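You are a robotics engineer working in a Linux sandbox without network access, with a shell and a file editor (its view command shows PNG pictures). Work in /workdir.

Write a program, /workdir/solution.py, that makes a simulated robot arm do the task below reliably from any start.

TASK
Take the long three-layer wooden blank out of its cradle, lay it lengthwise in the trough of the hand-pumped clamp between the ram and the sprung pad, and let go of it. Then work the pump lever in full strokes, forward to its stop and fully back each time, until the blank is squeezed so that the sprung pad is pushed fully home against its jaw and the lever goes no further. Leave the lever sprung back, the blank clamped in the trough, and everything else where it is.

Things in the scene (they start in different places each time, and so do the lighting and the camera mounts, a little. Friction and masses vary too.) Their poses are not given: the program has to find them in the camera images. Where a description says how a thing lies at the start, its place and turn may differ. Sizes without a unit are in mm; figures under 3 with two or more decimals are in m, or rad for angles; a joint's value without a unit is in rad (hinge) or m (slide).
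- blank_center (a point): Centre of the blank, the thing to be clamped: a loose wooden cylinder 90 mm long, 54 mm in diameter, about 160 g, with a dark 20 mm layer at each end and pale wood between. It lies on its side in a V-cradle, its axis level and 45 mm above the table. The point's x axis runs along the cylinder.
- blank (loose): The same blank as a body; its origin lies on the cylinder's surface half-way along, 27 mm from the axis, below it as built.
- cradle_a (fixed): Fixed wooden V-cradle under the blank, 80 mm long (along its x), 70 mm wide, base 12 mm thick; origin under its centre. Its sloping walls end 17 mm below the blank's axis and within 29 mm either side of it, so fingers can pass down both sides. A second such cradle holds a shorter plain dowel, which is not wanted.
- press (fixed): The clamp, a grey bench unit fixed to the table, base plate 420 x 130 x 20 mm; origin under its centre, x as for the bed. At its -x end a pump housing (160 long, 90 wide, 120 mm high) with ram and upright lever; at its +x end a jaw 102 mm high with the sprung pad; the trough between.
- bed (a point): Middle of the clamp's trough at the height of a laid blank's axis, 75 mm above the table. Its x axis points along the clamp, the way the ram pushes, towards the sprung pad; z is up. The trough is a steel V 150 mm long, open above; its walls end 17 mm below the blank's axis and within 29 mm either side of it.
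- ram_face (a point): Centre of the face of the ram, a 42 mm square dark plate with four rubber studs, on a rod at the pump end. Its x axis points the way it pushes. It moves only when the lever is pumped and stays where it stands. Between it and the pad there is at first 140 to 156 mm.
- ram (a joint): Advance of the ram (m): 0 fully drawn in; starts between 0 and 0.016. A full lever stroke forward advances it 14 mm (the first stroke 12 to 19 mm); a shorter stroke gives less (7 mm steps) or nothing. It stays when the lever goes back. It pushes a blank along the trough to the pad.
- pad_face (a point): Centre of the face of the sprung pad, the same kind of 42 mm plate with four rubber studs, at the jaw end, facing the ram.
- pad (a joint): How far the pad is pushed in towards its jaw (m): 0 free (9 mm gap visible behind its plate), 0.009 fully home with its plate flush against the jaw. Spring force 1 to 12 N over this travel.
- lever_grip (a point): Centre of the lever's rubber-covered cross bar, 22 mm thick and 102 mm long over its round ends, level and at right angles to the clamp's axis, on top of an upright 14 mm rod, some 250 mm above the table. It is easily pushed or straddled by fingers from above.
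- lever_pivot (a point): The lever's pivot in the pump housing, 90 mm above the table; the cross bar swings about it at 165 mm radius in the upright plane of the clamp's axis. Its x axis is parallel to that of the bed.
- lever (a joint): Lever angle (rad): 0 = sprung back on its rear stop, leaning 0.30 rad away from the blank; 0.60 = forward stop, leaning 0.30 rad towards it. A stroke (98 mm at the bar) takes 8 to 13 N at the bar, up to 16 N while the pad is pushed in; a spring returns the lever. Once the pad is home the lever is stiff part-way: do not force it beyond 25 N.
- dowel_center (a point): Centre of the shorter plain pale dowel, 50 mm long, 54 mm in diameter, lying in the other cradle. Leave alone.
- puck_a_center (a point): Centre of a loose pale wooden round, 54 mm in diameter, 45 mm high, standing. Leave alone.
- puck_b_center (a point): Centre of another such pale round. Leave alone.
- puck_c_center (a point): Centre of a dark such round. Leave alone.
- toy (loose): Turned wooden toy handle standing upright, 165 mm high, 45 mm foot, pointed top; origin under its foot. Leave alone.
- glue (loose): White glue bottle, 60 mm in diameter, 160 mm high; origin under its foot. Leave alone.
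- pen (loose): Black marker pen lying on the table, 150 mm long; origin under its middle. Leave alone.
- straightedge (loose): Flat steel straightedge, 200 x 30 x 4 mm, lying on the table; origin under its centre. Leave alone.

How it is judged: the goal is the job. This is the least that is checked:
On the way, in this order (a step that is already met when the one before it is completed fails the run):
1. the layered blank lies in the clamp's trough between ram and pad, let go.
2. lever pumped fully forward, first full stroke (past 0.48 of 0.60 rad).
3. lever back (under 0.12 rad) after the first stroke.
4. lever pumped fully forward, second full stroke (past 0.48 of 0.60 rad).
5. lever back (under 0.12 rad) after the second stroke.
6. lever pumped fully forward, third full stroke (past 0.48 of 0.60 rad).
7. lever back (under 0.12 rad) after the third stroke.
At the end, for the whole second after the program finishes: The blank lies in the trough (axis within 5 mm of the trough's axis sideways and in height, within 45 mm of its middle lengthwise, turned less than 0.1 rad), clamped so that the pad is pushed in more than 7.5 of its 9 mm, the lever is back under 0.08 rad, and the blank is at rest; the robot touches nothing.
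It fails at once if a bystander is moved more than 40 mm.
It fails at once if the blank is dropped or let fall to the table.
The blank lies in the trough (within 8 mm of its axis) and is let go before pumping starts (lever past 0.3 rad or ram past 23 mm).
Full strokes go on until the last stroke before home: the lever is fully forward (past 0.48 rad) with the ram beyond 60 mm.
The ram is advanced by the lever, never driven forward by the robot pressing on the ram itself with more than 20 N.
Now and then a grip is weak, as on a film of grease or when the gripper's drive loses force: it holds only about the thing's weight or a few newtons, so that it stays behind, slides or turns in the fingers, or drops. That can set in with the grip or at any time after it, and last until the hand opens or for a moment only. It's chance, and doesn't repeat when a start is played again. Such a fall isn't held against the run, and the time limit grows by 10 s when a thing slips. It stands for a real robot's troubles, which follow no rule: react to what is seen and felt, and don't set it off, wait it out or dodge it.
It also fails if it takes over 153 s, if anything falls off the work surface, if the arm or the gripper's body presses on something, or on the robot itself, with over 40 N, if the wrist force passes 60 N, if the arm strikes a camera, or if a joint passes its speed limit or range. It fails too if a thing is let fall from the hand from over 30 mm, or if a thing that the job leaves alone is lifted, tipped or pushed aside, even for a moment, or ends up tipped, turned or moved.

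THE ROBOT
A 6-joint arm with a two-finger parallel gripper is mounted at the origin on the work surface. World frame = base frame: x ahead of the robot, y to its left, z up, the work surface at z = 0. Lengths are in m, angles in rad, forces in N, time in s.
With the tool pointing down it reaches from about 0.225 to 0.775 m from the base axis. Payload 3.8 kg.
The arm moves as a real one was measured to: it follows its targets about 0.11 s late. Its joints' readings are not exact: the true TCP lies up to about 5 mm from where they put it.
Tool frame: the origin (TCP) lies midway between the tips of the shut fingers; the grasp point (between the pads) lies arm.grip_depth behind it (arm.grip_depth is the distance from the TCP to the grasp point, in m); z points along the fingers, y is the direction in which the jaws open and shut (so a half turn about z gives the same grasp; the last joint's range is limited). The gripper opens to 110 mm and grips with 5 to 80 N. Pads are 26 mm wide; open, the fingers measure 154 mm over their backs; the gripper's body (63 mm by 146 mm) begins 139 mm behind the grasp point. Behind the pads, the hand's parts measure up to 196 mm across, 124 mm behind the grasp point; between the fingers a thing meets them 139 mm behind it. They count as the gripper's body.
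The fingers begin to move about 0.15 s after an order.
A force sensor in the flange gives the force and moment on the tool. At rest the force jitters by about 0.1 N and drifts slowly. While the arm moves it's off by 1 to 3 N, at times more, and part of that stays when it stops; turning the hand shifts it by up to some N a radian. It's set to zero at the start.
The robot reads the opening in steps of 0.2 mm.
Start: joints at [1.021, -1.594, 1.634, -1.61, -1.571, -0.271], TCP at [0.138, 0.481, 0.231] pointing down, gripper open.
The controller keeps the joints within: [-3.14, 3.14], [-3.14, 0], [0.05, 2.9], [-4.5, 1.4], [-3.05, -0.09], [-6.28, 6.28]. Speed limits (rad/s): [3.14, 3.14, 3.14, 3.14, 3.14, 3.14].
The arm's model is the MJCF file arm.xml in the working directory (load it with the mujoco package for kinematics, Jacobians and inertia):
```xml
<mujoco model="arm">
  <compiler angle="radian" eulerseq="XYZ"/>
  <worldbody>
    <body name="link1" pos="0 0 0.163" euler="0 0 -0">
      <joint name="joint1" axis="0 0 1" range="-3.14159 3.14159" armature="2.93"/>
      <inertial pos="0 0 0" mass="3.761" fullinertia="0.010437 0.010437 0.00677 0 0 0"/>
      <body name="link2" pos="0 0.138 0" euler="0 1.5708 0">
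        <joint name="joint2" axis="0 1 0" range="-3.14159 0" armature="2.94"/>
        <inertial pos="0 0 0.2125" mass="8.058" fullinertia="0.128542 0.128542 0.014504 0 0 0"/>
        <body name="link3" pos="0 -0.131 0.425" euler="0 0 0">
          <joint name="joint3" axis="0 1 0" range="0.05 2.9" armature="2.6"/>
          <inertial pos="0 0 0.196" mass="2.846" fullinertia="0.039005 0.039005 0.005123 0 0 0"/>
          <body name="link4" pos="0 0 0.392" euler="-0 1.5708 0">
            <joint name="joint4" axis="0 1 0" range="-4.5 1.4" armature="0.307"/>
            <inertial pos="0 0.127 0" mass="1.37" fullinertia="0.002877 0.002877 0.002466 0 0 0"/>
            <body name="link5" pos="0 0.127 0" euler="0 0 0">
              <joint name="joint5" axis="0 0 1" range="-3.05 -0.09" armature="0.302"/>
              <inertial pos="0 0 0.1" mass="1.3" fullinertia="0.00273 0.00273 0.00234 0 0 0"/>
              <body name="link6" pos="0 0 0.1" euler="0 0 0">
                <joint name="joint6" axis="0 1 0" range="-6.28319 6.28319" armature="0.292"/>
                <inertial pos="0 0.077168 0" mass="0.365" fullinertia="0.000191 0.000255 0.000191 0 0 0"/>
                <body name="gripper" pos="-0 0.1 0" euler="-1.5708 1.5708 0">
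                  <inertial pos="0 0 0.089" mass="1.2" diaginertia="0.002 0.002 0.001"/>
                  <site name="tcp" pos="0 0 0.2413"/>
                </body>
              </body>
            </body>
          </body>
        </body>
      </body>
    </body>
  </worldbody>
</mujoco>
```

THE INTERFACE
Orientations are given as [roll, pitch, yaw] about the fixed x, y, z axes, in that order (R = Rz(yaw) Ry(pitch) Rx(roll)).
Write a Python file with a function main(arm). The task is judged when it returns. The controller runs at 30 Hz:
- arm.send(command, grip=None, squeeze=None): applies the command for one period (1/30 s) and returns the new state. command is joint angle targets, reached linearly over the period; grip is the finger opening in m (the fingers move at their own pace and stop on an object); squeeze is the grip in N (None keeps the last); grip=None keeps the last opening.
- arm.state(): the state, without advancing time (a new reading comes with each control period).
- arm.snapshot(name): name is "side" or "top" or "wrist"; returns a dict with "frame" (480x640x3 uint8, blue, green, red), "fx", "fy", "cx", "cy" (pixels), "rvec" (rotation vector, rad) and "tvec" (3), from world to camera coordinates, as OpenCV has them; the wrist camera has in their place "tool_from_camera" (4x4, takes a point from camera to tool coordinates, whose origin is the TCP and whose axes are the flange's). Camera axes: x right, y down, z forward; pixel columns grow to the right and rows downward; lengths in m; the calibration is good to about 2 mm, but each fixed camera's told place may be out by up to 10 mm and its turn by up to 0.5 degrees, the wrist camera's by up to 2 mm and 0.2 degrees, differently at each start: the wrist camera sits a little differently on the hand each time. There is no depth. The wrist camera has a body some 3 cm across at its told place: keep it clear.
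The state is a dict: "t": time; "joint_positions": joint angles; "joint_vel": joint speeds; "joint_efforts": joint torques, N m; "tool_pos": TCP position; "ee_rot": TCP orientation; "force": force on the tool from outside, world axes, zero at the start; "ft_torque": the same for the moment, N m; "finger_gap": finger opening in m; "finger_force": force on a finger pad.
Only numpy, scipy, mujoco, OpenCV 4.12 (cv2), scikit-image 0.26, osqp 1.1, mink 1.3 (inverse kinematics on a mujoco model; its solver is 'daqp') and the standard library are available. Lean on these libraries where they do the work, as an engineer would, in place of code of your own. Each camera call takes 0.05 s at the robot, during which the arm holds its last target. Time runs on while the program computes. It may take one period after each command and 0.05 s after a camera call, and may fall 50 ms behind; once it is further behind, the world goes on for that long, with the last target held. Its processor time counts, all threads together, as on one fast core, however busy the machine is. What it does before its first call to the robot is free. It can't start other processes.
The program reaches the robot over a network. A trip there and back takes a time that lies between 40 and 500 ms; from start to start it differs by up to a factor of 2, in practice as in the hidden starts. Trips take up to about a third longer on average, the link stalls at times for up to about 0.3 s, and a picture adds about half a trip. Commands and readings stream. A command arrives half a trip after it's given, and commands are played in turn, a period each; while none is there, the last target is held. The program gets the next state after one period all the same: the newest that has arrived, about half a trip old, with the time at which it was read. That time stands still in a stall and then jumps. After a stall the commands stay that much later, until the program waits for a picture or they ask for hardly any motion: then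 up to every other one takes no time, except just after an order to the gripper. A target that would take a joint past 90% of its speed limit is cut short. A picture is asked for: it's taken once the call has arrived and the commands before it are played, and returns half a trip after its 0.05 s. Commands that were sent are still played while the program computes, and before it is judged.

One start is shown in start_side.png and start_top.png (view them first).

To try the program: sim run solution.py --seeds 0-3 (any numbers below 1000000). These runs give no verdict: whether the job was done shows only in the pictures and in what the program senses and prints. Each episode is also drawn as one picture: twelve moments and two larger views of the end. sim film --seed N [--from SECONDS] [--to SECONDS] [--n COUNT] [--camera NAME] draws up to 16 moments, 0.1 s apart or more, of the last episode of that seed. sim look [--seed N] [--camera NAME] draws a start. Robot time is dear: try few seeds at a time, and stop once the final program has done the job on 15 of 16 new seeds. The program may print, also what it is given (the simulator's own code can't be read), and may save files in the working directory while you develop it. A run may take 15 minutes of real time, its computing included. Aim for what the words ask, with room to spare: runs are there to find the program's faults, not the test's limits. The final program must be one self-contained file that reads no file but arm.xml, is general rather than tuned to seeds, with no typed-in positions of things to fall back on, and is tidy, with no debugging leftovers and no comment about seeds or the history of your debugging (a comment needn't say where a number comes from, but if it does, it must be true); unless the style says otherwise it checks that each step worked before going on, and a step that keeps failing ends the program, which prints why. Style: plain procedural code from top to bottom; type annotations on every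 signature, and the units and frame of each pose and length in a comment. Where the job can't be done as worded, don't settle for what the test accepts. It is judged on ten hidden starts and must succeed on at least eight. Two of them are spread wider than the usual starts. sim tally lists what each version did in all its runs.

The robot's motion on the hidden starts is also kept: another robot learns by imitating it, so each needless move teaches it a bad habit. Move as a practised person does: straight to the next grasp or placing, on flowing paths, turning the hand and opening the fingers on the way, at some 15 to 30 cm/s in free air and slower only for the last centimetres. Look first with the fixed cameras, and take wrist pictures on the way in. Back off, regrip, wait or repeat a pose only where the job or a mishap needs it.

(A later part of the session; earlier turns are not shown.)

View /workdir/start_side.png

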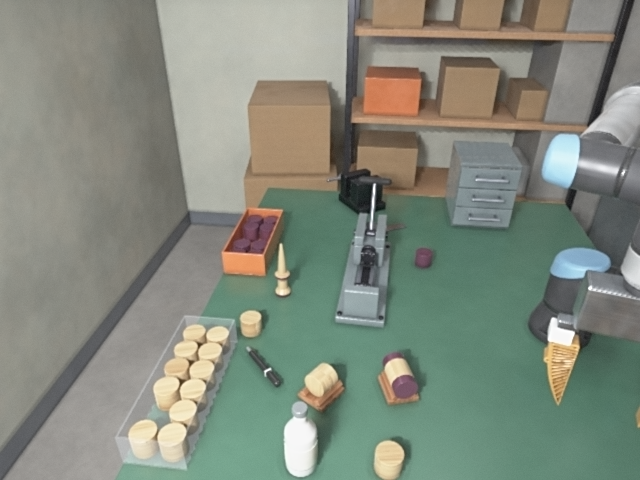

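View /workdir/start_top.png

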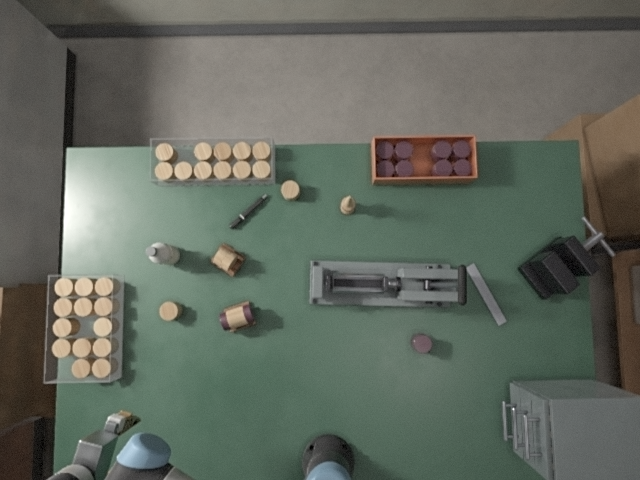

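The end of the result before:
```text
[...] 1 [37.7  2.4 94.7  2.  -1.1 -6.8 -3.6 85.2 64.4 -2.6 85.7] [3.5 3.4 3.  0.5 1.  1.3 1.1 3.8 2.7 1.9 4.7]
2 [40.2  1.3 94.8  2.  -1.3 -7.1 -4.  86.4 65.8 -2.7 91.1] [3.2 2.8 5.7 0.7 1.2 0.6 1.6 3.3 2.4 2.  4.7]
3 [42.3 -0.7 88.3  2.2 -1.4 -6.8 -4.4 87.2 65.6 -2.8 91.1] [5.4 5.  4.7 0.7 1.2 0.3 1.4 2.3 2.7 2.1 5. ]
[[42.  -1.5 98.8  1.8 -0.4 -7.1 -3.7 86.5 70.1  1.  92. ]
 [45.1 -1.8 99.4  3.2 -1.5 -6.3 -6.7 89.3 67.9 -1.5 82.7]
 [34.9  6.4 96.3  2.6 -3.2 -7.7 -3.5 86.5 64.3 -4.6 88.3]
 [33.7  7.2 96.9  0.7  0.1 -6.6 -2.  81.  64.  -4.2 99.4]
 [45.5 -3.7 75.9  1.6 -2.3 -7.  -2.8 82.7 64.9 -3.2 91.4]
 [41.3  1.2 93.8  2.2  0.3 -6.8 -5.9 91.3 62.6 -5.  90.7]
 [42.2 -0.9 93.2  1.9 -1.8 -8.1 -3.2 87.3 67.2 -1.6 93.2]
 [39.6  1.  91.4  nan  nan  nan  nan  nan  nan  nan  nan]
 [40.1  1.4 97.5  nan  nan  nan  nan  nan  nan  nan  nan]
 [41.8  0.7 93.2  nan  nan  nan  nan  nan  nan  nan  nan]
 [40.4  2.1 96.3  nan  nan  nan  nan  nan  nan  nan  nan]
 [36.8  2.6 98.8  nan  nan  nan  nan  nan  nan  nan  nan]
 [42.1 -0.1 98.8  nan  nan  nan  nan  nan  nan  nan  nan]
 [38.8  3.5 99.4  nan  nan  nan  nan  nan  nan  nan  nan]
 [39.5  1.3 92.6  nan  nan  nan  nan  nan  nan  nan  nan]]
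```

```bash
cd /workdir; cat > solution.py <<'E'
"""Lay the layered blank in the clamp's trough and pump the lever until the pad is home.

Units: m, rad, N and s throughout; px where said.
Frames:
  world  the robot's base frame, z up, the table at z = 0
  tool   origin at the TCP, z along the fingers, y across the jaws
  clamp  origin on the table under the base plate's centre, x the way the ram pushes, z up
  blank  origin at the blank's centre, x along its axis
A "pose" is [x, y, z, roll, pitch, yaw] (m, rad), in the world frame unless said otherwise.
"""
import itertools
from dataclasses import dataclass
from typing import Any, Callable, NamedTuple, Optional

import cv2
import mink
import mujoco
import numpy as np
from scipy.ndimage import gaussian_filter1d, map_coordinates
from scipy.optimize import least_squares
from scipy.spatial.transform import Rotation

# The blank (m, blank frame).
BLANK_RADIUS = 0.027
BLANK_END = 0.045           # x of its end faces
BLANK_SEAM = 0.025          # x where the dark layers meet the pale wood
BLANK_SHOWS = 0.98          # its outline shows this much of its true size in a picture
CRADLE_AXIS_Z = 0.045       # m, world: height of its axis in the cradle

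# The clamp (m, clamp frame); a box is its (x, y, z) ranges.
BASE_BOX = ((-0.210, 0.210), (-0.065, 0.065), (0.0, 0.020))
HOUSING_BOX = ((-0.210, -0.050), (-0.045, 0.045), (0.020, 0.120))
JAW_BOX = ((0.170, 0.200), (-0.044, 0.044), (0.020, 0.102))
BED = np.array([0.068, 0.0, 0.075])             # centre of a blank laid mid-trough
CLAMPED = np.array([0.109, 0.0, 0.075])         # and of one that holds the pad home
PIVOT = np.array([-0.130, 0.0, 0.090])          # the lever's pivot
LOOKOUT = np.array([-0.070, 0.0, 0.300])        # TCP place with both trough and bar in view
ABOVE_BAR = np.array([-0.215, 0.0, 0.300])      # corner of the TCP's way round the resting bar
BEHIND_BAR = np.array([-0.212, 0.0, 0.255])     # and where that way ends
LEVER_RADIUS = 0.165        # pivot to the cross bar's axis
BAR_RADIUS = 0.011
BAR_HALF_LENGTH = 0.051

# Pumping. Angles (rad) are the lever's: 0 on its rear stop, 0.6 on its forward stop.
LEVER_LEAN = 0.30           # backward lean from upright on the rear stop
STROKE_START = -0.025       # the fingers stand just clear of the bar
STROKE_END = 0.621          # the forward stop, plus the arm's give under load
NEAR_STOP = 0.58            # beyond this a rise in force may be the stop's
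FREE_STROKES = 4            # the pad cannot stiffen the lever early in these
MOST_STROKES = 8
STROKE_FORCE = 10.0         # N at the bar in an ordinary stroke
STIFF_FORCE = 17.5          # N: more than pushing the pad in takes
FORCE_CAP = 22.0            # N: the last stroke is paced to stay under this
HOME_STIFFNESS = 80.0       # N/rad: rise of the force once the pad is home

# The hand (m, tool frame).
GRASP_GAP = 0.074           # opening to pass down both sides of the blank
PUSH_GAP = 0.040            # opening to push the bar on both sides of its rod
PUSH_OFFSET = 0.0214        # along x, from the TCP to the axis of the bar it pushes
TIP_BELOW_AXIS = 0.014      # the fingertips reach this far past the blank's axis
TIP_BELOW_BAR = 0.020       # and this far past the axis of the bar at rest
SQUEEZE = 20.0              # N
TOUCH_FORCE = 3.5           # N upward that counts as touching down

# Motion.
PERIOD = 1 / 30             # s
FREE_SPEED = 0.27           # m/s
STROKE_SPEED = 0.15         # m/s at the bar
NEAR_SPEED = 0.07           # m/s, last centimetres before a grasp or a placing
TURN_SPEED = 1.3            # rad/s
HOVER_Z = 0.18              # m, world: TCP height that clears the tallest bystander
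OVER_BED_Z = 0.13           # m, world: TCP height at which a held blank clears the jaw
LOWEST_Z = 0.016            # m, world: TCP height for a blank lying on the table
ATTEMPTS = 5                # tries at getting the blank into the trough

MODEL = mujoco.MjModel.from_xml_path("arm.xml")
CONFIGURATION = mink.Configuration(MODEL)
TCP_TASK = mink.FrameTask("tcp", "site", position_cost=1.0, orientation_cost=0.3)
cv2.setNumThreads(1)


class Failure(Exception):
    """The job cannot go on; the message says why."""


@dataclass
class Robot:
    """The link to the arm, with what was last sent and what has been heard."""
    arm: Any
    joints: np.ndarray      # rad, last joint targets
    pose: np.ndarray        # last target pose of the tool
    readings: list[dict]    # the states heard so far, newest last


class View(NamedTuple):
    """One picture, as colour measures per pixel, and where it was taken from."""
    green: np.ndarray       # above 0 on the table's mat, below 0 on the dark layers
    warm: np.ndarray        # red over blue: above 0 on wood
    light: np.ndarray       # brightness, 0.5 at the picture's median
    hidden: np.ndarray      # 1 where the hand is in the way
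    projection: np.ndarray  # 3x4, world (m) to px
    eye: np.ndarray         # m, world: the camera's place


class Edges(NamedTuple):
    """Samples of a thing's visible edges, one row each, in the thing's own frame."""
    point: np.ndarray       # m
    along: np.ndarray       # unit vector along the edge
    across: np.ndarray      # unit vector across it, the way the cue falls
    cue: np.ndarray         # index of the image in which the edge shows


# ---------------------------------------------------------------- geometry

def matrix(pose: np.ndarray) -> np.ndarray:
    """4x4 transform of a pose."""
    transform = np.eye(4)
    transform[:3, :3] = Rotation.from_euler("xyz", pose[3:]).as_matrix()
    transform[:3, 3] = pose[:3]
    return transform


def world(pose: np.ndarray, points: np.ndarray) -> np.ndarray:
    """Points (m) of the frame that has this pose, in the world frame."""
    return np.asarray(points) @ matrix(pose)[:3, :3].T + pose[:3]


def local(pose: np.ndarray, points: np.ndarray) -> np.ndarray:
    """World points (m) in the frame that has this pose."""
    return (np.asarray(points) - pose[:3]) @ matrix(pose)[:3, :3]


def corners(ranges: tuple) -> np.ndarray:
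    """Every point (m) made of one x, one y and one z of these: the corners of a box, or a grid."""
    return np.array(list(itertools.product(*ranges)))


def nearest_turn(angle: float, near: float, step: float = np.pi) -> float:
    """The angle (rad) changed by whole steps so as to lie closest to `near`."""
    return angle + step * round((near - angle) / step)


def hand_down(position: np.ndarray, yaw: float) -> np.ndarray:
    """Tool pose with the TCP at a world position (m) and the fingers pointing down."""
    return np.array([*position, np.pi, 0.0, yaw])


def at_height(pose: np.ndarray, z: float) -> np.ndarray:
    """The same pose at another world height (m)."""
    return np.array([pose[0], pose[1], z, *pose[3:]])


def hand_yaw(clamp: np.ndarray, near: float) -> float:
    """Tool yaw (rad) for work at the clamp: jaws across it, wrist camera on the pad's side."""
    return nearest_turn(clamp[5] + np.pi, near, 2 * np.pi)


def bar_centre(angle: float) -> np.ndarray:
    """Centre of the cross bar (m, clamp frame) at a lever angle (rad)."""
    lean = angle - LEVER_LEAN
    return PIVOT + LEVER_RADIUS * np.array([np.sin(lean), 0.0, np.cos(lean)])


def push_point(angle: float) -> np.ndarray:
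    """TCP place (m, clamp frame) at a lever angle (rad), such that the bar rolls on the fingers without rubbing."""
    return bar_centre(angle) + [-PUSH_OFFSET, 0.0, BAR_RADIUS * angle - TIP_BELOW_BAR]


# ---------------------------------------------------------------- motion

def solve_joints(pose: np.ndarray, start: np.ndarray) -> Optional[np.ndarray]:
    """Joint angles (rad) near `start` that give the tool this pose; None if out of reach."""
    CONFIGURATION.update(start)
    TCP_TASK.set_target(mink.SE3.from_matrix(matrix(pose)))
    for _ in range(40):
        if np.abs(TCP_TASK.compute_error(CONFIGURATION)).max() < 1e-5:
            return CONFIGURATION.q.copy()
        step = mink.solve_ik(CONFIGURATION, [TCP_TASK], 1.0, "daqp", damping=1e-6)
        CONFIGURATION.integrate_inplace(step / max(1.0, np.abs(step).max() / 0.3), 1.0)
    return None


def command(robot: Robot, pose: np.ndarray, gap: Optional[float] = None) -> None:
    """Send one period's tool pose and, if given, a finger opening (m)."""
    joints = solve_joints(pose, robot.joints)
    if joints is None:
        raise Failure(f"the point {np.round(pose[:3], 3)} is out of the arm's reach")
    robot.joints, robot.pose = joints, pose
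    robot.readings.append(robot.arm.send(joints, grip=gap, squeeze=None if gap is None else SQUEEZE))


def curve(*controls: np.ndarray) -> np.ndarray:
    """Poses along the Bezier curve with these control poses."""
    share = np.linspace(0.0, 1.0, 40)[:, None, None]
    poses = np.array(controls)[None]
    while poses.shape[1] > 1:
        poses = (1 - share) * poses[:, :-1] + share * poses[:, 1:]
    return poses[:, 0]


def timed(legs: list[tuple[np.ndarray, float]], blend: float = 0.45) -> np.ndarray:
    """One pose a period along legs of (poses, speed in m/s), eased over `blend` seconds."""
    poses = np.vstack([leg for leg, _ in legs])
    speeds = np.concatenate([np.full(len(leg), speed) for leg, speed in legs])[1:]
    steps = np.diff(poses, axis=0)
    spans = np.maximum(np.linalg.norm(steps[:, :3], axis=1) / speeds,
                       np.linalg.norm(steps[:, 3:], axis=1) / TURN_SPEED)
    times = np.r_[0.0, np.cumsum(spans + 1e-9)]
    window = np.hanning(round(blend / PERIOD) + 2)[1:-1]
    ticks = PERIOD * np.arange(2 - len(window), times[-1] / PERIOD + len(window))
    return np.column_stack([np.convolve(np.interp(ticks, times, column), window / window.sum(), "valid")
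                            for column in poses.T])


def follow(robot: Robot, path: np.ndarray, gap: Optional[float] = None,
           keep_on: Optional[Callable[[dict], bool]] = None) -> bool:
    """Stream a timed path, ordering a finger opening (m) as it starts.

    If a reading fails the test `keep_on`, brake along the path and return False.
    """
    for index, pose in enumerate(path):
        command(robot, pose, gap if index == 0 else None)
        if keep_on is not None and not keep_on(robot.readings[-1]):
            for place in index + np.cumsum(np.linspace(0.9, 0.1, 7)):
                command(robot, np.array([np.interp(place, np.arange(len(path)), column) for column in path.T]))
            return False
    return True


def set_fingers(robot: Robot, gap: float, done: Callable[[dict], bool]) -> bool:
    """Order a finger opening (m) and stand still until a reading meets the test; False if none does."""
    command(robot, robot.pose, gap)
    for _ in range(round(1.6 / PERIOD)):
        if done(robot.readings[-1]):
            return True
        command(robot, robot.pose)
    return False


def open_fingers(robot: Robot) -> None:
    """Open the fingers wide enough to let the blank go."""
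    if not set_fingers(robot, GRASP_GAP, lambda state: state["finger_gap"] > GRASP_GAP - 0.012):
        raise Failure("the fingers do not open")


def holding(state: dict) -> bool:
    """Whether the fingers stand the blank's diameter apart."""
    return abs(state["finger_gap"] - 2 * BLANK_RADIUS) < 0.008


def lower_to_touch(robot: Robot, floor: float, rest: float, lead: float) -> None:
    """Lower the TCP until the hand feels something under it or is at world height `floor` (m).

    rest is the upward force (N) read in free air. Readings come late, so the target is never
    more than `lead` (m) below the last height read, which bounds the force of the touch.
    """
    start = robot.pose[2]
    for _ in range(round(15.0 / PERIOD)):
        state = robot.readings[-1]
        if state["force"][2] - rest > TOUCH_FORCE or state["tool_pos"][2] < floor + 0.0006:
            return
        allowed = max(floor, min(start, state["tool_pos"][2]) - lead)
        step = np.clip(robot.pose[2] - allowed, 0.0, 2.5 * lead * PERIOD)
        command(robot, at_height(robot.pose, robot.pose[2] - step))


def hover_at(robot: Robot, pose: np.ndarray) -> None:
    """Go to a tool pose above the things on the table, rising first if need be, with the fingers ready to grasp."""
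    clear = at_height(robot.pose, max(robot.pose[2], HOVER_Z))
    follow(robot, timed([(curve(robot.pose, clear), FREE_SPEED), (curve(clear, pose), FREE_SPEED)]), GRASP_GAP)


# ---------------------------------------------------------------- pictures

def project(view: View, points: np.ndarray) -> np.ndarray:
    """Pixel places (px) of world points (m)."""
    rays = points @ view.projection[:, :3].T + view.projection[:, 3]
    return rays[..., :2] / rays[..., 2:]


def sample(view: View, image: np.ndarray, points: np.ndarray) -> np.ndarray:
    """Values of one of the view's images at world points (m)."""
    return map_coordinates(image, project(view, points).T[::-1], order=1)


def paint(view: View, mask: np.ndarray, points: np.ndarray) -> None:
    """Set the pixels covered by the convex hull of world points (m)."""
    cv2.fillConvexPoly(mask, cv2.convexHull(np.round(project(view, points)).astype(np.int32)), 1)


def make_view(shot: dict, tool: np.ndarray, gap: float) -> View:
    """Work up a snapshot taken with this tool pose and finger opening (m)."""
    on_wrist = "tool_from_camera" in shot
    if on_wrist:
        to_camera = np.linalg.inv(matrix(tool) @ shot["tool_from_camera"])
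    else:
        to_camera = np.eye(4)
        to_camera[:3] = np.column_stack([cv2.Rodrigues(shot["rvec"])[0], shot["tvec"]])
    lens = np.array([[shot["fx"], 0, shot["cx"]], [0, shot["fy"], shot["cy"]], [0, 0, 1]])
    blue, green, red = cv2.split(cv2.GaussianBlur(shot["frame"].astype(np.float32), (0, 0), 0.7))
    level = (blue + green + red) / 3 + 10
    view = View((green - (red + blue) / 2) / level, (red - blue) / level, 0.5 * level / np.median(level[::8, ::8]),
                np.zeros(level.shape, np.uint8), lens @ to_camera[:3], np.linalg.inv(to_camera)[:3, 3])
    if on_wrist:
        view.hidden[398:] = 1   # px rows filled by the gripper's body
        for side in (-1, 1):
            # Each finger, with a margin, as a wedge from tip to root (m, tool frame).
            inner = side * (gap / 2 - 0.002)
            tip = corners(((-0.017, 0.017), (inner, inner + side * 0.010), (0.002,)))
            root = corners(((-0.019, 0.019), (inner, inner + side * 0.048), (-0.120,)))
            paint(view, view.hidden, world(tool, np.vstack([tip, root])))
    return view


def look(robot: Robot, camera: str) -> View:
    """Take a picture; a wrist picture is taken once the hand has caught up with its target."""
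    for _ in range(2 if camera == "wrist" else 0):
        command(robot, robot.pose)
    shot = robot.arm.snapshot(camera)
    robot.readings.append(robot.arm.state())
    return make_view(shot, robot.pose, robot.readings[-1]["finger_gap"])


def ramp(values: np.ndarray, zero: float, one: float) -> np.ndarray:
    """A soft threshold: 0 at `zero` and beyond, 1 at `one` and beyond."""
    return np.clip((values - zero) / (one - zero), 0, 1)


def patch(x: float, half_x: float, half_y: float, yaw: float, cell: float, reach: float) -> np.ndarray:
    """Filter kernel of a rectangle centred `x` along an axis turned by yaw (m, rad)."""
    count = int(reach / cell)
    world_y, world_x = np.mgrid[-count:count + 1, -count:count + 1] * cell
    along = world_x * np.cos(yaw) + world_y * np.sin(yaw)
    across = world_y * np.cos(yaw) - world_x * np.sin(yaw)
    return (ramp(half_x - np.abs(along - x), -cell / 2, cell / 2)
            * ramp(half_y - np.abs(across), -cell / 2, cell / 2)).astype(np.float32)


def search(view: View, images: list[np.ndarray], kernels: Callable[[float], list[np.ndarray]],
           z: float, cell: float, turn_step: float) -> tuple[np.ndarray, float]:
    """Level pose at world height z (m) where every image best fills its kernel, and its score (0 to 1)."""
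    # From the cells of a plan of the ground ahead of the robot to the world (m).
    to_world = np.array([[cell, 0, 0.0], [0, cell, -0.75], [0, 0, z], [0, 0, 1]])
    plans = [cv2.warpPerspective(image * (1 - view.hidden), view.projection @ to_world,
                                 (int(0.95 / cell), int(1.5 / cell)), flags=cv2.INTER_LINEAR | cv2.WARP_INVERSE_MAP)
             for image in images]
    best_pose, best_score = np.zeros(6), 0.0
    for yaw in np.arange(0.0, np.pi, turn_step):
        shares = [cv2.filter2D(plan, -1, kernel / kernel.sum(), borderType=cv2.BORDER_CONSTANT)
                  for plan, kernel in zip(plans, kernels(yaw))]
        _, score, _, place = cv2.minMaxLoc(np.prod(shares, axis=0))
        if score > best_score:
            best_pose, best_score = np.array([*(to_world @ [*place, 1])[:3], 0, 0, yaw]), score
    return best_pose, best_score ** (1 / len(images))


def edge_pixels(view: View, pose: np.ndarray, edges: Edges) -> tuple[np.ndarray, np.ndarray]:
    """Pixel places (px) and unit normals of the edges of a thing at this pose."""
    pixels = project(view, world(pose, edges.point))
    along = project(view, world(pose, edges.point + 1e-3 * edges.along)) - pixels
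    across = project(view, world(pose, edges.point + 1e-3 * edges.across)) - pixels
    normals = along[:, ::-1] * [1, -1] / np.linalg.norm(along, axis=1, keepdims=True)
    return pixels, normals * np.sign((normals * across).sum(axis=1, keepdims=True))


def fit_edges(view: View, cues: list[np.ndarray], model: Callable[[View, np.ndarray], Edges], guess: np.ndarray,
              spread: list[float], reaches: tuple[int, ...]) -> tuple[np.ndarray, float]:
    """Pose at which a model's edges meet those in the picture, and the share of them that do.

    spread says how far each part of the guessed pose may be out (m, rad; 0 holds it fixed);
    reaches are the distances (px) searched across the edges in successive rounds.
    """
    scale = np.diag(spread)[:, np.array(spread) > 0]
    stack = np.array(cues)
    change, share = np.zeros(scale.shape[1]), 0.0
    for reach in reaches:
        edges = model(view, guess + scale @ change)
        pixels, normals = edge_pixels(view, guess + scale @ change, edges)
        offsets = np.arange(-reach - 1, reach + 1.1, 0.5)
        columns, rows = (pixels[:, None] + offsets[:, None] * normals[:, None]).transpose(2, 0, 1)
        seen = map_coordinates(view.hidden, [rows, columns], order=0, cval=1).max(axis=1) == 0
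        profiles = map_coordinates(stack, np.broadcast_arrays(edges.cue[:, None], rows, columns), order=1)
        falls = -gaussian_filter1d(profiles, 1.5, axis=1, order=1, mode="nearest")
        peaks = falls[:, 1:-1].argmax(axis=1) + 1
        before, peak, after = (falls[np.arange(len(peaks)), peaks + shift] for shift in (-1, 0, 1))
        fraction = np.clip((before - after) / np.minimum(before - 2 * peak + after, -1e-9), -2, 2) / 4
        found = seen & (peak > 0.004)
        if found.sum() < 20:
            return guess, 0.0
        targets = (pixels + (offsets[peaks] + fraction)[:, None] * normals)[found]

        def misses(trial: np.ndarray) -> np.ndarray:
            """Distances (px) from the found edges, then the change of pose in spreads."""
            moved = project(view, world(guess + scale @ trial, edges.point[found]))
            return np.r_[((moved - targets) * normals[found]).sum(axis=1), trial]

        result = least_squares(misses, change, loss="cauchy", f_scale=max(reach / 5, 1.0), ftol=1e-4)
        change, share = result.x, np.sum(np.abs(result.fun[:found.sum()]) < 2.0) / seen.sum()
    return guess + scale @ change, share


# ---------------------------------------------------------------- finding the clamp

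def clamp_outline(view: View, pose: np.ndarray) -> Edges:
    """The clamp's level edges that stand out against the mat."""
    boxes = (BASE_BOX, HOUSING_BOX, JAW_BOX)
    bar = bar_centre(0.0) + corners(((-BAR_RADIUS, BAR_RADIUS), (-BAR_HALF_LENGTH, BAR_HALF_LENGTH),
                                     (-BAR_RADIUS, BAR_RADIUS)))
    covered = np.zeros_like(view.hidden)
    for part in [bar, *map(corners, boxes)]:
        paint(view, covered, world(pose, part))
    samples = []
    for box in boxes:
        for start, end in itertools.combinations(corners(box), 2):
            if np.count_nonzero(start != end) == 1 and start[2] == end[2]:
                length = np.linalg.norm(end - start)
                outward = ((start + end) / 2 - corners(box).mean(axis=0)) * [1, 1, 0]
                along, across = (end - start) / length, outward / np.linalg.norm(outward)
                samples += [(point, along, across, 0) for point in np.linspace(start, end, int(length / 0.004))[2:-2]]
    edges = Edges(*map(np.array, zip(*samples)))
    pixels, normals = edge_pixels(view, pose, edges)
    outside = map_coordinates(covered, (pixels + 2 * normals).T[::-1], order=0, cval=1) == 0
    return Edges(*(field[outside] for field in edges))


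def spot_clamp(view: View) -> np.ndarray:
    """Pose of the clamp from the top camera: a grey rectangle with mat all round it."""
    cell = 0.008    # m
    mat = ramp(view.green, 0.02, 0.08)
    grey = (1 - mat) * ramp(np.abs(view.warm), 0.15, 0.10)

    def kernels(yaw: float) -> list[np.ndarray]:
        """The base plate and a border round it (m, clamp frame)."""
        plate = patch(0, 0.210, 0.065, yaw, cell, 0.26)
        return [plate, patch(0, 0.235, 0.090, yaw, cell, 0.26) - plate]

    pose, score = search(view, [grey, mat], kernels, BASE_BOX[2][1], cell, 0.06)
    if score < 0.6:
        raise Failure("the top camera shows no clamp")
    # The pump end is the one with the dark cross bar and the pale cheeks of the housing (m, clamp frame).
    bar = bar_centre(0.0) + corners(((0,), np.linspace(-0.04, 0.04, 17), (0,)))
    cheeks = corners((np.linspace(-0.16, -0.07, 10), (-0.031, 0.031), (HOUSING_BOX[2][1],)))
    choices = [fit_edges(view, [-view.green], clamp_outline, at_height(pose, 0.0) - [0, 0, 0, 0, 0, half_turn],
                         [0.01, 0.01, 0, 0, 0, 0.05], (5, 3))[0] for half_turn in (0.0, np.pi)]
    return max(choices, key=lambda choice: sample(view, view.light, world(choice, cheeks)).mean()
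               - sample(view, view.light, world(choice, bar)).mean())


def refine_clamp(view: View, clamp: np.ndarray, blank: np.ndarray) -> np.ndarray:
    """The clamp's pose, bettered by a wrist picture with the blank in front if its edges show there."""
    hidden = view.hidden.copy()
    paint(view, hidden, world(blank, corners(((-0.048, 0.048), (-0.028, 0.028), (-0.020, 0.020)))))
    pose, share = fit_edges(view._replace(hidden=hidden), [-view.green], clamp_outline, clamp,
                            [0.01, 0.01, 0, 0, 0, 0.02], (24, 10, 4, 3))
    return pose if share > 0.5 else clamp


def bar_outline(view: View, pose: np.ndarray) -> Edges:
    """The outline of the cross bar, in a frame at its centre with the clamp's axes."""
    sight = local(pose, view.eye) * [1, 0, 1]
    axis = np.array([0.0, 1.0, 0.0])
    flank = np.cross(axis, sight / np.linalg.norm(sight))
    straight = BAR_HALF_LENGTH - BAR_RADIUS
    samples = []
    for side in (-1, 1):
        samples += [(side * BAR_RADIUS * flank + y * axis, axis, side * flank, 0)
                    for y in np.linspace(-straight, straight, 30)]
        for angle in np.linspace(0.3, np.pi - 0.3, 15):
            radial = np.cos(angle) * flank + side * np.sin(angle) * axis
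            around = side * np.cos(angle) * axis - np.sin(angle) * flank
            samples.append((side * straight * axis + BAR_RADIUS * radial, around, radial, 0))
    return Edges(*map(np.array, zip(*samples)))


def bar_offset(view: View, clamp: np.ndarray) -> np.ndarray:
    """How far (m, world) the resting bar is seen from where the clamp's pose puts it."""
    guess = np.r_[world(clamp, bar_centre(0.0)), clamp[3:]]
    pose, share = fit_edges(view, [-0.3 * np.log(view.light)], bar_outline, guess, [0.005, 0.005, 0, 0, 0, 0], (8, 3))
    if share < 0.4:
        raise Failure("the lever is not seen on its rear stop")
    return pose[:3] - guess[:3]


# ---------------------------------------------------------------- finding the blank

def blank_outline(view: View, pose: np.ndarray) -> Edges:
    """The rims, seams and flanks of the blank; cue 0 is purple, 1 darkness, 2 brightness."""
    eye = local(pose, view.eye)
    facing, half_seen = np.arctan2(eye[2], eye[1]), np.arccos(min(1.0, BLANK_RADIUS / np.hypot(eye[1], eye[2])))
    axis = np.array([1.0, 0.0, 0.0])
    samples = []
    for side in (-1, 1):
        for angle in facing + half_seen * np.linspace(-0.7, 0.7, 21):
            radial = np.array([0.0, np.cos(angle), np.sin(angle)])
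            around = np.array([0.0, -np.sin(angle), np.cos(angle)])
            samples.append((BLANK_RADIUS * radial + side * BLANK_END * axis, around, side * axis, 0))
            samples.append((BLANK_RADIUS * radial + side * BLANK_SEAM * axis, around, -side * axis, 1))
        radial = np.array([0.0, np.cos(facing + side * half_seen), np.sin(facing + side * half_seen)])
        samples += [(BLANK_RADIUS * radial + x * axis, axis, radial, 0 if abs(x) > BLANK_SEAM else 2)
                    for x in np.linspace(-0.042, 0.042, 43) if abs(abs(x) - BLANK_SEAM) > 0.002]
    edges = Edges(*map(np.array, zip(*samples)))
    return edges._replace(point=BLANK_SHOWS * edges.point)


def fit_blank(view: View, guesses: list[np.ndarray], spread: list[float]) -> Optional[np.ndarray]:
    """The blank's pose, fitted from the first guess that does well or else the best; None if all do badly."""
    purple = 3 * view.light * (-view.green - 0.5 * np.maximum(view.warm - 0.2, 0))
    best_pose, best_share = None, 0.5
    for guess in guesses:
        pose, share = fit_edges(view, [purple, -view.light, view.light], blank_outline, guess, spread, (12, 6, 3))
        if share > best_share:
            best_pose, best_share = pose, share
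        if share > 0.75:
            break
    return best_pose


def spot_blank(view: View) -> Optional[np.ndarray]:
    """Rough pose of the blank, were it at cradle height: pale wood between two purple layers. None if not in view."""
    cell = 0.005    # m
    purple = ramp(view.green, -0.02, -0.08) * ramp(view.warm, 0.42, 0.32)
    pale = ramp(view.warm, 0.10, 0.20) * ramp(view.green, -0.08, -0.04)

    def kernels(yaw: float) -> list[np.ndarray]:
        """The three layers seen from above (m, blank frame)."""
        return [patch(x, half, 0.022, yaw, cell, 0.055) for x, half in ((-0.035, 0.010), (0.035, 0.010), (0, 0.025))]

    pose, score = search(view, [purple, purple, pale], kernels, CRADLE_AXIS_Z + 0.015, cell, 0.15)
    return at_height(pose, CRADLE_AXIS_Z) if score > 0.4 else None


def measure_blank(view: View, cradle: np.ndarray) -> Optional[np.ndarray]:
    """Pose of the blank in a wrist picture, in the cradle at this pose or fallen anywhere. None if not in view."""
    rough = spot_blank(view)
    if rough is None:
        return None
    if np.linalg.norm(rough[:2] - cradle[:2]) < 0.03 and abs(nearest_turn(rough[5], cradle[5]) - cradle[5]) < 0.3:
        pose = fit_blank(view, [rough], [0.01, 0.01, 0, 0, 0, 0.2])
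        if pose is not None:
            return pose
    sight = (rough[:3] - view.eye) / (rough[2] - view.eye[2])
    guesses = [np.array([*(rough[:3] + sight * (z - rough[2])), 0.0, pitch, rough[5]])
               for pitch in (0.0, -0.5, 0.5) for z in (BLANK_RADIUS, 0.06, 0.09)]
    return fit_blank(view, guesses, [0.02, 0.02, 0.03, 0, 0.3, 0.2])


def lies_in_trough(clamp: np.ndarray, blank: np.ndarray) -> bool:
    """Whether a blank at this pose is seated in the trough, clear of ram and pad."""
    return bool(np.all(np.abs(local(clamp, blank[:3]) - BED) < [0.033, 0.005, 0.011])
                and abs(blank[4]) < 0.15 and abs(nearest_turn(blank[5], clamp[5]) - clamp[5]) < 0.08)


def find_lost_blank(robot: Robot, out_of_view: np.ndarray) -> np.ndarray:
    """Rough pose of a blank that got away; out_of_view is a tool pose that hides nothing from the top camera."""
    hover_at(robot, at_height(robot.pose, max(robot.pose[2], HOVER_Z)))
    for camera, viewpoint in (("wrist", None), ("top", None), ("top", out_of_view)):
        if viewpoint is not None:
            hover_at(robot, viewpoint)
        blank = spot_blank(look(robot, camera))
        if blank is not None:
            return blank
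    raise Failure("the blank got away and is not seen lying anywhere")


def sight_blank(robot: Robot, rough: np.ndarray, cradle: np.ndarray, clamp: np.ndarray,
                may_roll: bool) -> tuple[View, Optional[np.ndarray]]:
    """Bring the hand over the blank; return the wrist picture and the blank's pose, None if not seen at rest."""
    yaw = nearest_turn(rough[5], hand_yaw(clamp, robot.pose[5]))
    hover_at(robot, at_height(hand_down(rough[:3], yaw), HOVER_Z))
    view = look(robot, "wrist")
    blank = measure_blank(view, cradle)
    for _ in range(6):
        if blank is None or not may_roll or blank[2] == CRADLE_AXIS_Z:
            return view, blank
        view, before = look(robot, "wrist"), blank
        blank = measure_blank(view, cradle)
        may_roll = blank is not None and np.linalg.norm(blank[:2] - before[:2]) > 0.003
    return view, None


# ---------------------------------------------------------------- moving the blank

def choose_grasp(view: View, blank: np.ndarray, yaw: float) -> tuple[np.ndarray, bool]:
    """Tool pose for grasping the blank, and whether the fingers' way down is known to be free."""
    grasp = hand_down(blank[:3] - [0, 0, TIP_BELOW_AXIS], yaw)
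    if blank[2] == CRADLE_AXIS_Z:
        return grasp, True
    if blank[2] < BLANK_RADIUS + 0.012:
        # On the table: take it where bare mat shows under both fingers (m, tool frame).
        grasp = at_height(grasp, LOWEST_Z)
        beside = np.linspace(GRASP_GAP / 2, GRASP_GAP / 2 + 0.012, 5)
        footprints = corners((np.linspace(-0.015, 0.015, 9), np.r_[-beside, beside], (0.0,)))
        for shift in (0.0, -0.01, 0.01, -0.02, 0.02):
            shifted = hand_down(world(grasp, [shift, 0, 0]), yaw)
            if np.mean(sample(view, view.green, world(shifted, footprints)) > 0.04) > 0.96:
                return shifted, True
    return grasp, False


def grasp_blank(robot: Robot, view: View, blank: np.ndarray) -> bool:
    """From above the blank, go down and grip it; False if it is not held firmly."""
    grasp, free = choose_grasp(view, blank, nearest_turn(blank[5], robot.pose[5]))
    rest = robot.readings[-1]["force"][2]
    stop = grasp if free else at_height(grasp, blank[2] + BLANK_RADIUS)
    near = at_height(grasp, stop[2] + 0.025)
    above = at_height(grasp, (robot.pose[2] + near[2]) / 2 + 0.02)
    follow(robot, timed([(curve(robot.pose, above, above, near), FREE_SPEED), (curve(near, stop), NEAR_SPEED)]))
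    if not free:
        lower_to_touch(robot, grasp[2], rest, 0.004)
        if robot.pose[2] > grasp[2] + 0.001:
            follow(robot, timed([(curve(robot.pose, at_height(robot.pose, robot.pose[2] + 0.003)), NEAR_SPEED)], 0.2))
    for _ in range(2):
        if set_fingers(robot, 0.0, lambda state: holding(state) and state["finger_force"] > 0.6 * SQUEEZE):
            return True
        open_fingers(robot)
    return False


def carry_blank(robot: Robot, clamp: np.ndarray) -> bool:
    """Lift the blank and carry it in one arc to above the trough; False if it is lost on the way."""
    over_bed = hand_down(world(clamp, [BED[0], 0.0, OVER_BED_Z]), hand_yaw(clamp, robot.pose[5]))
    rise, crest = at_height(robot.pose, HOVER_Z + 0.01), at_height(over_bed, HOVER_Z + 0.02)
    return follow(robot, timed([(curve(robot.pose, rise, rise, rise, crest, crest, over_bed), FREE_SPEED)]),
                  keep_on=holding)


def measure_held_blank(view: View, tool: np.ndarray) -> Optional[np.ndarray]:
    """Pose of the blank between the fingers, which may have let it slide or tip. None if not seen there."""
    guesses = [np.array([*world(tool, [shift, 0.0, -TIP_BELOW_AXIS]), 0.0, pitch, tool[5]])
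               for pitch in (0.0, -0.4, 0.4, -0.8, 0.8) for shift in (0.0, -0.015, 0.015)]
    return fit_blank(view, guesses, [0.01, 0.01, 0.01, 0, 0.2, 0.02])


def lay_blank(robot: Robot, clamp: np.ndarray, held: np.ndarray) -> None:
    """From above the trough, set down the blank, now at pose `held`, and let go."""
    rest = robot.readings[-1]["force"][2]
    in_hand = local(robot.pose, held[:3])   # m, tool frame
    # The depth it was gripped at is surer than the picture, unless that shows a slide.
    in_hand[2] = np.clip(-TIP_BELOW_AXIS, in_hand[2] - 0.004, in_hand[2] + 0.001)
    place = hand_down(np.zeros(3), hand_yaw(clamp, robot.pose[5]))
    tipped = abs(held[4]) > 0.12
    if tipped:
        place[4] = -np.clip(held[4], -0.6, 0.6)
    place[:3] = world(clamp, BED) - world(place, in_hand)
    # A blank that the wrist cannot level hangs lower at one end.
    margin = 0.0015 + tipped * (0.004 + BLANK_END * abs(np.sin(held[4] + place[4])))
    stop = at_height(place, place[2] + margin)
    near = at_height(place, min(stop[2] + 0.018, OVER_BED_Z))
    above = at_height(place, (robot.pose[2] + near[2]) / 2 + 0.01)
    if follow(robot, timed([(curve(robot.pose, above, near), FREE_SPEED / 2), (curve(near, stop), NEAR_SPEED * 0.7)]),
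              keep_on=holding):
        lower_to_touch(robot, place[2] - 0.005, rest, 0.002)
    open_fingers(robot)


def lever_hand(robot: Robot, clamp: np.ndarray) -> np.ndarray:
    """Tool [roll, pitch, yaw] (rad) for the lever: upright, or leaning outward if the elbow would be near straight."""
    yaw = hand_yaw(clamp, robot.pose[5])
    farthest = world(clamp, ABOVE_BAR)
    outward = np.sign(farthest[:2] @ [-np.sin(yaw), np.cos(yaw)])
    for lean in np.arange(0.0, 0.45, 0.05):
        turn = np.array([np.pi + outward * lean, 0.0, yaw])
        joints = solve_joints(np.r_[farthest, turn], robot.joints)
        if joints is not None and joints[2] > 0.45:
            return turn
    raise Failure("the lever is out of the arm's reach")


def load_clamp(robot: Robot, clamp: np.ndarray, cradle: np.ndarray) -> tuple[np.ndarray, View]:
    """Get the blank into the trough, given rough poses; return the clamp's pose and the picture from the lookout."""
    start, rough = robot.pose, cradle
    for attempt in range(ATTEMPTS):
        if attempt > 0:
            print("The blank is not in the trough; looking for it.")
            rough = find_lost_blank(robot, start)
        view, blank = sight_blank(robot, rough, cradle, clamp, may_roll=attempt > 0)
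        if blank is None:
            continue
        if attempt == 0:
            # The top camera misplaces the clamp much as it does the blank.
            clamp = clamp + [*(blank[:2] - cradle[:2]), 0, 0, 0, 0]
            cradle = blank
        if np.linalg.norm(local(clamp, blank[:3]) - BED) < 0.05:
            clamp = refine_clamp(view, clamp, blank)
        if not lies_in_trough(clamp, blank):
            if not (grasp_blank(robot, view, blank) and carry_blank(robot, clamp)):
                continue
            view = look(robot, "wrist")
            if not holding(robot.readings[-1]):
                continue
            held = measure_held_blank(view, robot.pose)
            if held is None:
                raise Failure("the blank hangs in the fingers in a way that cannot be made out")
            clamp = refine_clamp(view, clamp, held)
            lay_blank(robot, clamp, held)
        lookout = np.r_[world(clamp, LOOKOUT), lever_hand(robot, clamp)]
        follow(robot, timed([(curve(robot.pose, at_height(robot.pose, 0.22), lookout), FREE_SPEED)]))
        view = look(robot, "wrist")
        guesses = [np.r_[world(clamp, BED + [shift, 0, 0]), clamp[3:]] for shift in (0.0, -0.02, 0.02)]
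        blank = fit_blank(view, guesses, [0.02, 0.01, 0.01, 0, 0.2, 0.1])
        if blank is not None and lies_in_trough(clamp, blank):
            return clamp, view
    raise Failure(f"the blank is not in the trough after {ATTEMPTS} tries")


# ---------------------------------------------------------------- pumping

def lever_reading(clamp: np.ndarray, state: dict, rest: np.ndarray) -> tuple[float, float]:
    """Lever angle (rad) and force along the bar's travel (N) in a reading; rest is the free-air force (N, world)."""
    reach = local(clamp, state["tool_pos"])[0] + PUSH_OFFSET - PIVOT[0]
    angle = LEVER_LEAN + np.arcsin(np.clip(reach / LEVER_RADIUS, -1, 1))
    travel = world(clamp, push_point(angle + 0.005)) - world(clamp, push_point(angle - 0.005))
    return angle, -(state["force"] - rest) @ travel / (0.01 * LEVER_RADIUS)


def force_at_rest(robot: Robot, clamp: np.ndarray) -> np.ndarray:
    """The force (N, world) last read while the fingers stood clear behind the bar."""
    places = local(clamp, [state["tool_pos"] for state in robot.readings])
    clear = np.flatnonzero(places[:, 0] < push_point(STROKE_START / 2)[0])[-10:]
    return np.mean([robot.readings[index]["force"] for index in clear], axis=0)


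def swing(robot: Robot, clamp: np.ndarray, start: float, end: float) -> None:
    """Move the fingers along the bar's arc between two lever angles (rad)."""
    poses = np.array([np.r_[world(clamp, push_point(angle)), robot.pose[3:]] for angle in np.linspace(start, end, 30)])
    follow(robot, timed([(poses, STROKE_SPEED)], 0.36))


def push_by_feel(robot: Robot, clamp: np.ndarray, end: float) -> float:
    """Push the lever until it is stiff or at angle `end` (rad); return the angle reached.

    Readings come late, so the fingers lead the last one only by as much as would bring the
    force to FORCE_CAP if the pad came home right there.
    """
    rest = force_at_rest(robot, clamp)
    angle, speed = STROKE_START, 0.0    # rad, rad/s
    known, before = 0.03, np.inf        # rad: furthest angle read in this stroke, and the previous reading
    for _ in range(round(10.0 / PERIOD)):
        felt, force = lever_reading(clamp, robot.readings[-1], rest)
        if before < felt <= angle:
            known = max(known, felt)
        before = felt
        if (force > STIFF_FORCE and felt < NEAR_STOP) or angle > end - 0.001:
            break
        goal = min(end, known + (FORCE_CAP - max(force, STROKE_FORCE)) / HOME_STIFFNESS)
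        speed += np.clip(np.clip((goal - angle) / 0.15, 0.0, 0.28) - speed, -0.06, 0.04)
        angle += speed * PERIOD
        command(robot, np.r_[world(clamp, push_point(angle)), robot.pose[3:]])
    return angle


def pump_until_stiff(robot: Robot, clamp: np.ndarray, free_strokes: int) -> int:
    """Work the lever from stop to stop until it is stiff part-way; return the number of full strokes."""
    end = STROKE_END
    for stroke in range(MOST_STROKES):
        first_reading = len(robot.readings)
        if stroke < free_strokes:
            swing(robot, clamp, STROKE_START, end)
            reached = end
        else:
            reached = push_by_feel(robot, clamp, end)
        swing(robot, clamp, reached, STROKE_START)
        rest = force_at_rest(robot, clamp)
        angles, forces = np.transpose([lever_reading(clamp, state, rest) for state in robot.readings[first_reading:]])
        if reached < NEAR_STOP:
            return stroke
        working = forces[(angles > 0.3) & (angles < NEAR_STOP)].max(initial=0.0)
        if working < STROKE_FORCE / 2:
            raise Failure("the lever gave no resistance: the fingers missed it")
        # Trim the stroke so that it ends with a light bump on the forward stop.
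        bump = forces[angles > NEAR_STOP].max(initial=working + 3.0) - working
        end += 0.005 * (bump < 0.5) - 0.005 * (bump > 6.0)
    raise Failure(f"the lever is not stiff after {MOST_STROKES} strokes")


def squeeze_blank(robot: Robot, clamp: np.ndarray, view: View) -> None:
    """From the lookout, whose picture is given, pump until the blank is seen to hold the pad home."""
    lever = clamp + [*bar_offset(view, clamp), 0, 0, 0]     # the clamp's pose as the bar shows it
    lookout = robot.pose
    above, behind, start = (np.r_[world(lever, point), lookout[3:]]
                            for point in (ABOVE_BAR, BEHIND_BAR, push_point(STROKE_START)))
    way_in = timed([(curve(lookout, above, above, behind), FREE_SPEED), (curve(behind, start), 2 * NEAR_SPEED)], 0.36)
    strokes = 0
    for free_strokes in (FREE_STROKES, 0):
        follow(robot, way_in, PUSH_GAP)
        strokes += pump_until_stiff(robot, lever, free_strokes)
        follow(robot, way_in[::-1])
        view = look(robot, "wrist")
        if np.linalg.norm(clamp[:3] + bar_offset(view, clamp) - lever[:3]) > 0.008:
            raise Failure("the lever has not sprung fully back")
        guesses = [np.r_[world(clamp, CLAMPED - [shift, 0, 0]), clamp[3:]] for shift in (0.0, 0.015, 0.03)]
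        blank = fit_blank(view, guesses, [0.01, 0.005, 0, 0, 0, 0.05])
        if blank is None:
            raise Failure("the blank is no longer seen in the trough")
        short = CLAMPED[0] - local(clamp, blank[:3])[0]     # m
        if short < 0.004:
            print(f"Done: the lever went stiff after {strokes} full strokes and the blank holds the pad home.")
            return
    raise Failure(f"the lever is stiff with the blank {1000 * short:.0f} mm short of home")


def main(arm: Any) -> None:
    """Do the job, or print why it could not be done."""
    state = arm.state()
    robot = Robot(arm, np.array(state["joint_positions"]), hand_down(state["tool_pos"], state["ee_rot"][2]), [state])
    try:
        view = look(robot, "top")
        clamp = spot_clamp(view)
        cradle = spot_blank(view)
        if cradle is None:
            raise Failure("the top camera shows no layered blank")
        clamp, view = load_clamp(robot, clamp, cradle)
        squeeze_blank(robot, clamp, view)
    except Failure as failure:
        print(f"Stopped: {failure}.")
E
cat > dev/trace.py <<'E'

np.set_printoptions(suppress=True,precision=4,linewidth=170)
EXTRA={}
def _tr(name,fmt):
    f=globals()[name]
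    def g(*a,**k):
        r=f(*a,**k); m=fmt(a,r)
        if m is not None: print(' ',name,m)
        return r
    globals()[name]=g
_tr('fit_edges',lambda a,r:(a[2].__name__,r[0],round(float(r[1]),2)) if len(a[5])>2 or a[2].__name__=='bar_outline' else None)
_tr('search',lambda a,r:(r[0][[0,1,5]],round(r[1],2)))
_tr('lower_to_touch',lambda a,r:('t',a[0].readings[-1]['t'],'z',round(a[0].pose[2],4),'floor',round(a[1],4),'F',round(a[0].readings[-1]['force'][2]-a[2],1)))
_tr('choose_grasp',lambda a,r:r)
_tr('measure_held_blank',lambda a,r:None if r is None else (local(a[1],r[:3]),r[4]))
_tr('lies_in_trough',lambda a,r:(local(a[0],a[1][:3])-BED,r))
_tr('lever_hand',lambda a,r:r)
def _pf(a,r):
    EXTRA['lever']=a[1]; return r
_tr('pump_until_stiff',_pf)
E
cat solution.py dev/trace.py dev/wrap.py > dev/x.py; sim run dev/x.py --seeds 30-33
```

```text
seed 30: ran (34.25 s, 0.39 s of it while the program computed)
  peaks (forces smoothed over 0.04 s; joint_speed as a share of its limit): {'wrist_N': 22.82, 'joint_speed': 0.28}
  printed:
      search (array([ 0.512, -0.198,  1.62 ]), 0.92)
      search (array([0.425, 0.32 , 1.05 ]), 0.82)
      search (array([0.435, 0.32 , 1.05 ]), 0.94)
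      fit_edges ('blank_outline', array([0.4343, 0.3217, 0.045 , 0.    , 0.    , 1.0711]), 0.94)
      lies_in_trough (array([ 0.4517,  0.0575, -0.03  ]), False)
      choose_grasp (array([ 0.4343,  0.3217,  0.031 ,  3.1416,  0.    , -2.0705]), True)
      fit_edges ('blank_outline', array([ 0.5208, -0.1275,  0.1405,  0.    , -0.0413, -1.4857]), 0.84)
      measure_held_blank (array([ 0.0019, -0.0015, -0.0105]), np.float64(-0.04132445736326589))
      fit_edges ('clamp_outline', array([ 0.52  , -0.1989,  0.    ,  0.    ,  0.    ,  1.6182]), 1.0)
      lower_to_touch ('t', 11.025, 'z', np.float64(0.0594), 'floor', np.float64(0.056), 'F', np.float64(3.7))
      lever_hand [ 3.1416  0.     -1.5234]
      fit_edges ('blank_outline', array([ 0.5166, -0.1323,  0.0761,  0.    , -0.0092,  1.6067]), 0.87)
      lies_in_trough (array([-0.0013,  0.0002,  0.0011]), True)
      fit_edges ('bar_outline', array([ 0.5296, -0.3751,  0.2476,  0.    ,  0.    ,  1.6182]), 1.0)
      pump_until_stiff 5
      fit_edges ('bar_outline', array([ 0.5307, -0.3715,  0.2476,  0.    ,  0.    ,  1.6182]), 1.0)
      fit_edges ('blank_outline', array([ 0.5147, -0.0871,  0.075 ,  0.    ,  0.    ,  1.6255]), 0.89)
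    Done: the lever went stiff after 5 full strokes and the blank holds the pad home.
    data/run_18906032730.pkl
seed 31: ran (31.92 s, 0.48 s of it while the program computed)
  peaks (forces smoothed over 0.04 s; joint_speed as a share of its limit): {'wrist_N': 31.39, 'joint_speed': 0.21}
  printed:
      search (array([ 0.584, -0.102,  1.56 ]), 0.91)
      search (array([0.53, 0.25, 1.35]), 0.9)
      search (array([0.52, 0.24, 1.35]), 0.93)
      fit_edges ('blank_outline', array([0.5197, 0.2438, 0.045 , 0.    , 0.    , 1.3649]), 0.91)
      lies_in_trough (array([ 0.2783,  0.0617, -0.03  ]), False)
      choose_grasp (array([ 0.5197,  0.2438,  0.031 ,  3.1416,  0.    , -1.7766]), True)
      fit_edges ('blank_outline', array([ 0.58  , -0.036 ,  0.1428,  0.    , -0.0412, -1.5868]), 0.84)
      measure_held_blank (array([ 0.0004, -0.0036, -0.0128]), np.float64(-0.0411585958512882))
      fit_edges ('clamp_outline', array([ 0.5741, -0.1076,  0.    ,  0.    ,  0.    ,  1.5436]), 1.0)
      lower_to_touch ('t', 10.3167, 'z', np.float64(0.0586), 'floor', np.float64(0.056), 'F', np.float64(4.6))
      lever_hand [ 3.1416  0.     -1.598 ]
      fit_edges ('blank_outline', array([ 0.5765, -0.0411,  0.0733,  0.    , -0.0452,  1.5392]), 0.87)
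      lies_in_trough (array([-0.0014, -0.0005, -0.0017]), True)
      fit_edges ('bar_outline', array([ 0.5703, -0.2859,  0.2476,  0.    ,  0.    ,  1.5436]), 1.0)
      pump_until_stiff 5
      fit_edges ('bar_outline', array([ 0.5716, -0.2825,  0.2476,  0.    ,  0.    ,  1.5436]), 1.0)
      fit_edges ('blank_outline', array([0.5782, 0.0029, 0.075 , 0.    , 0.    , 1.5405]), 0.91)
    Done: the lever went stiff after 5 full strokes and the blank holds the pad home.
    data/run_18899503976.pkl
seed 32: ran (31.39 s, 0.38 s of it while the program computed)
  peaks (forces smoothed over 0.04 s; joint_speed as a share of its limit): {'wrist_N': 34.6, 'joint_speed': 0.25}
  printed:
      search (array([ 0.528, -0.102,  1.44 ]), 0.9)
      search (array([0.565, 0.37 , 1.8  ]), 0.89)
      search (array([0.57 , 0.345, 1.8  ]), 0.93)
      fit_edges ('blank_outline', array([0.5697, 0.3489, 0.045 , 0.    , 0.    , 1.7536]), 0.97)
      lies_in_trough (array([ 0.4004,  0.0133, -0.03  ]), False)
      choose_grasp (array([ 0.5697,  0.3489,  0.031 ,  3.1416,  0.    , -1.3879]), True)
      fit_edges ('blank_outline', array([ 0.5422, -0.0497,  0.1406,  0.    , -0.0527, -1.6686]), 0.87)
      measure_held_blank (array([-0.0012, -0.0018, -0.0106]), np.float64(-0.05274854133250163))
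      fit_edges ('clamp_outline', array([ 0.5283, -0.1214,  0.    ,  0.    ,  0.    ,  1.4516]), 1.0)
      lower_to_touch ('t', 10.9333, 'z', np.float64(0.0607), 'floor', np.float64(0.056), 'F', np.float64(4.7))
      lever_hand [ 3.1416  0.     -1.69  ]
      fit_edges ('blank_outline', array([ 0.5356, -0.056 ,  0.0743,  0.    , -0.0333,  1.4587]), 0.78)
      lies_in_trough (array([-0.0022,  0.0005, -0.0007]), True)
      fit_edges ('bar_outline', array([ 0.5091, -0.2984,  0.2476,  0.    ,  0.    ,  1.4516]), 1.0)
      pump_until_stiff 4
      fit_edges ('bar_outline', array([ 0.5103, -0.2932,  0.2476,  0.    ,  0.    ,  1.4516]), 0.98)
      fit_edges ('blank_outline', array([ 0.5425, -0.0091,  0.075 ,  0.    ,  0.    ,  1.4492]), 0.94)
    Done: the lever went stiff after 4 full strokes and the blank holds the pad home.
    data/run_18899515330.pkl
seed 33: ran (33.02 s, 0.4 s of it while the program computed)
  peaks (forces smoothed over 0.04 s; joint_speed as a share of its limit): {'wrist_N': 27.45, 'joint_speed': 0.21}
  printed:
      search (array([ 0.528, -0.118,  1.44 ]), 0.91)
      search (array([0.6, 0.2, 1.5]), 0.87)
      search (array([0.6  , 0.195, 1.5  ]), 0.91)
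      fit_edges ('blank_outline', array([0.601 , 0.1983, 0.045 , 0.    , 0.    , 1.467 ]), 0.99)
      lies_in_trough (array([ 0.2492, -0.0208, -0.03  ]), False)
      choose_grasp (array([ 0.601 ,  0.1983,  0.031 ,  3.1416,  0.    , -1.6746]), True)
      fit_edges ('blank_outline', array([ 0.544 , -0.0455,  0.1417,  0.    , -0.0357, -1.6969]), 0.86)
      measure_held_blank (array([ 0.0004, -0.0014, -0.0117]), np.float64(-0.03574631840921537))
      fit_edges ('clamp_outline', array([ 0.5323, -0.1179,  0.    ,  0.    ,  0.    ,  1.4143]), 0.96)
      lower_to_touch ('t', 10.3583, 'z', np.float64(0.0592), 'floor', np.float64(0.056), 'F', np.float64(3.6))
      lever_hand [ 3.1416  0.     -1.7273]
      fit_edges ('blank_outline', array([ 0.543 , -0.0511,  0.0713,  0.    , -0.0484,  1.422 ]), 0.84)
      lies_in_trough (array([-0.0003, -0.0002, -0.0037]), True)
      fit_edges ('bar_outline', array([ 0.5055, -0.2928,  0.2476,  0.    ,  0.    ,  1.4143]), 0.95)
      pump_until_stiff 5
      fit_edges ('bar_outline', array([ 0.5076, -0.2898,  0.2476,  0.    ,  0.    ,  1.4143]), 1.0)
      fit_edges ('blank_outline', array([ 0.5502, -0.0079,  0.075 ,  0.    ,  0.    ,  1.4146]), 0.81)
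    Done: the lever went stiff after 5 full strokes and the blank holds the pad home.
    data/run_18900372404.pkl
seed 30 drawn, picture: /workdir/pics/film_28_30.png
seed 31 drawn, picture: /workdir/pics/film_28_31.png
seed 32 drawn, picture: /workdir/pics/film_28_32.png
seed 33 drawn, picture: /workdir/pics/film_28_33.png
4 run
```

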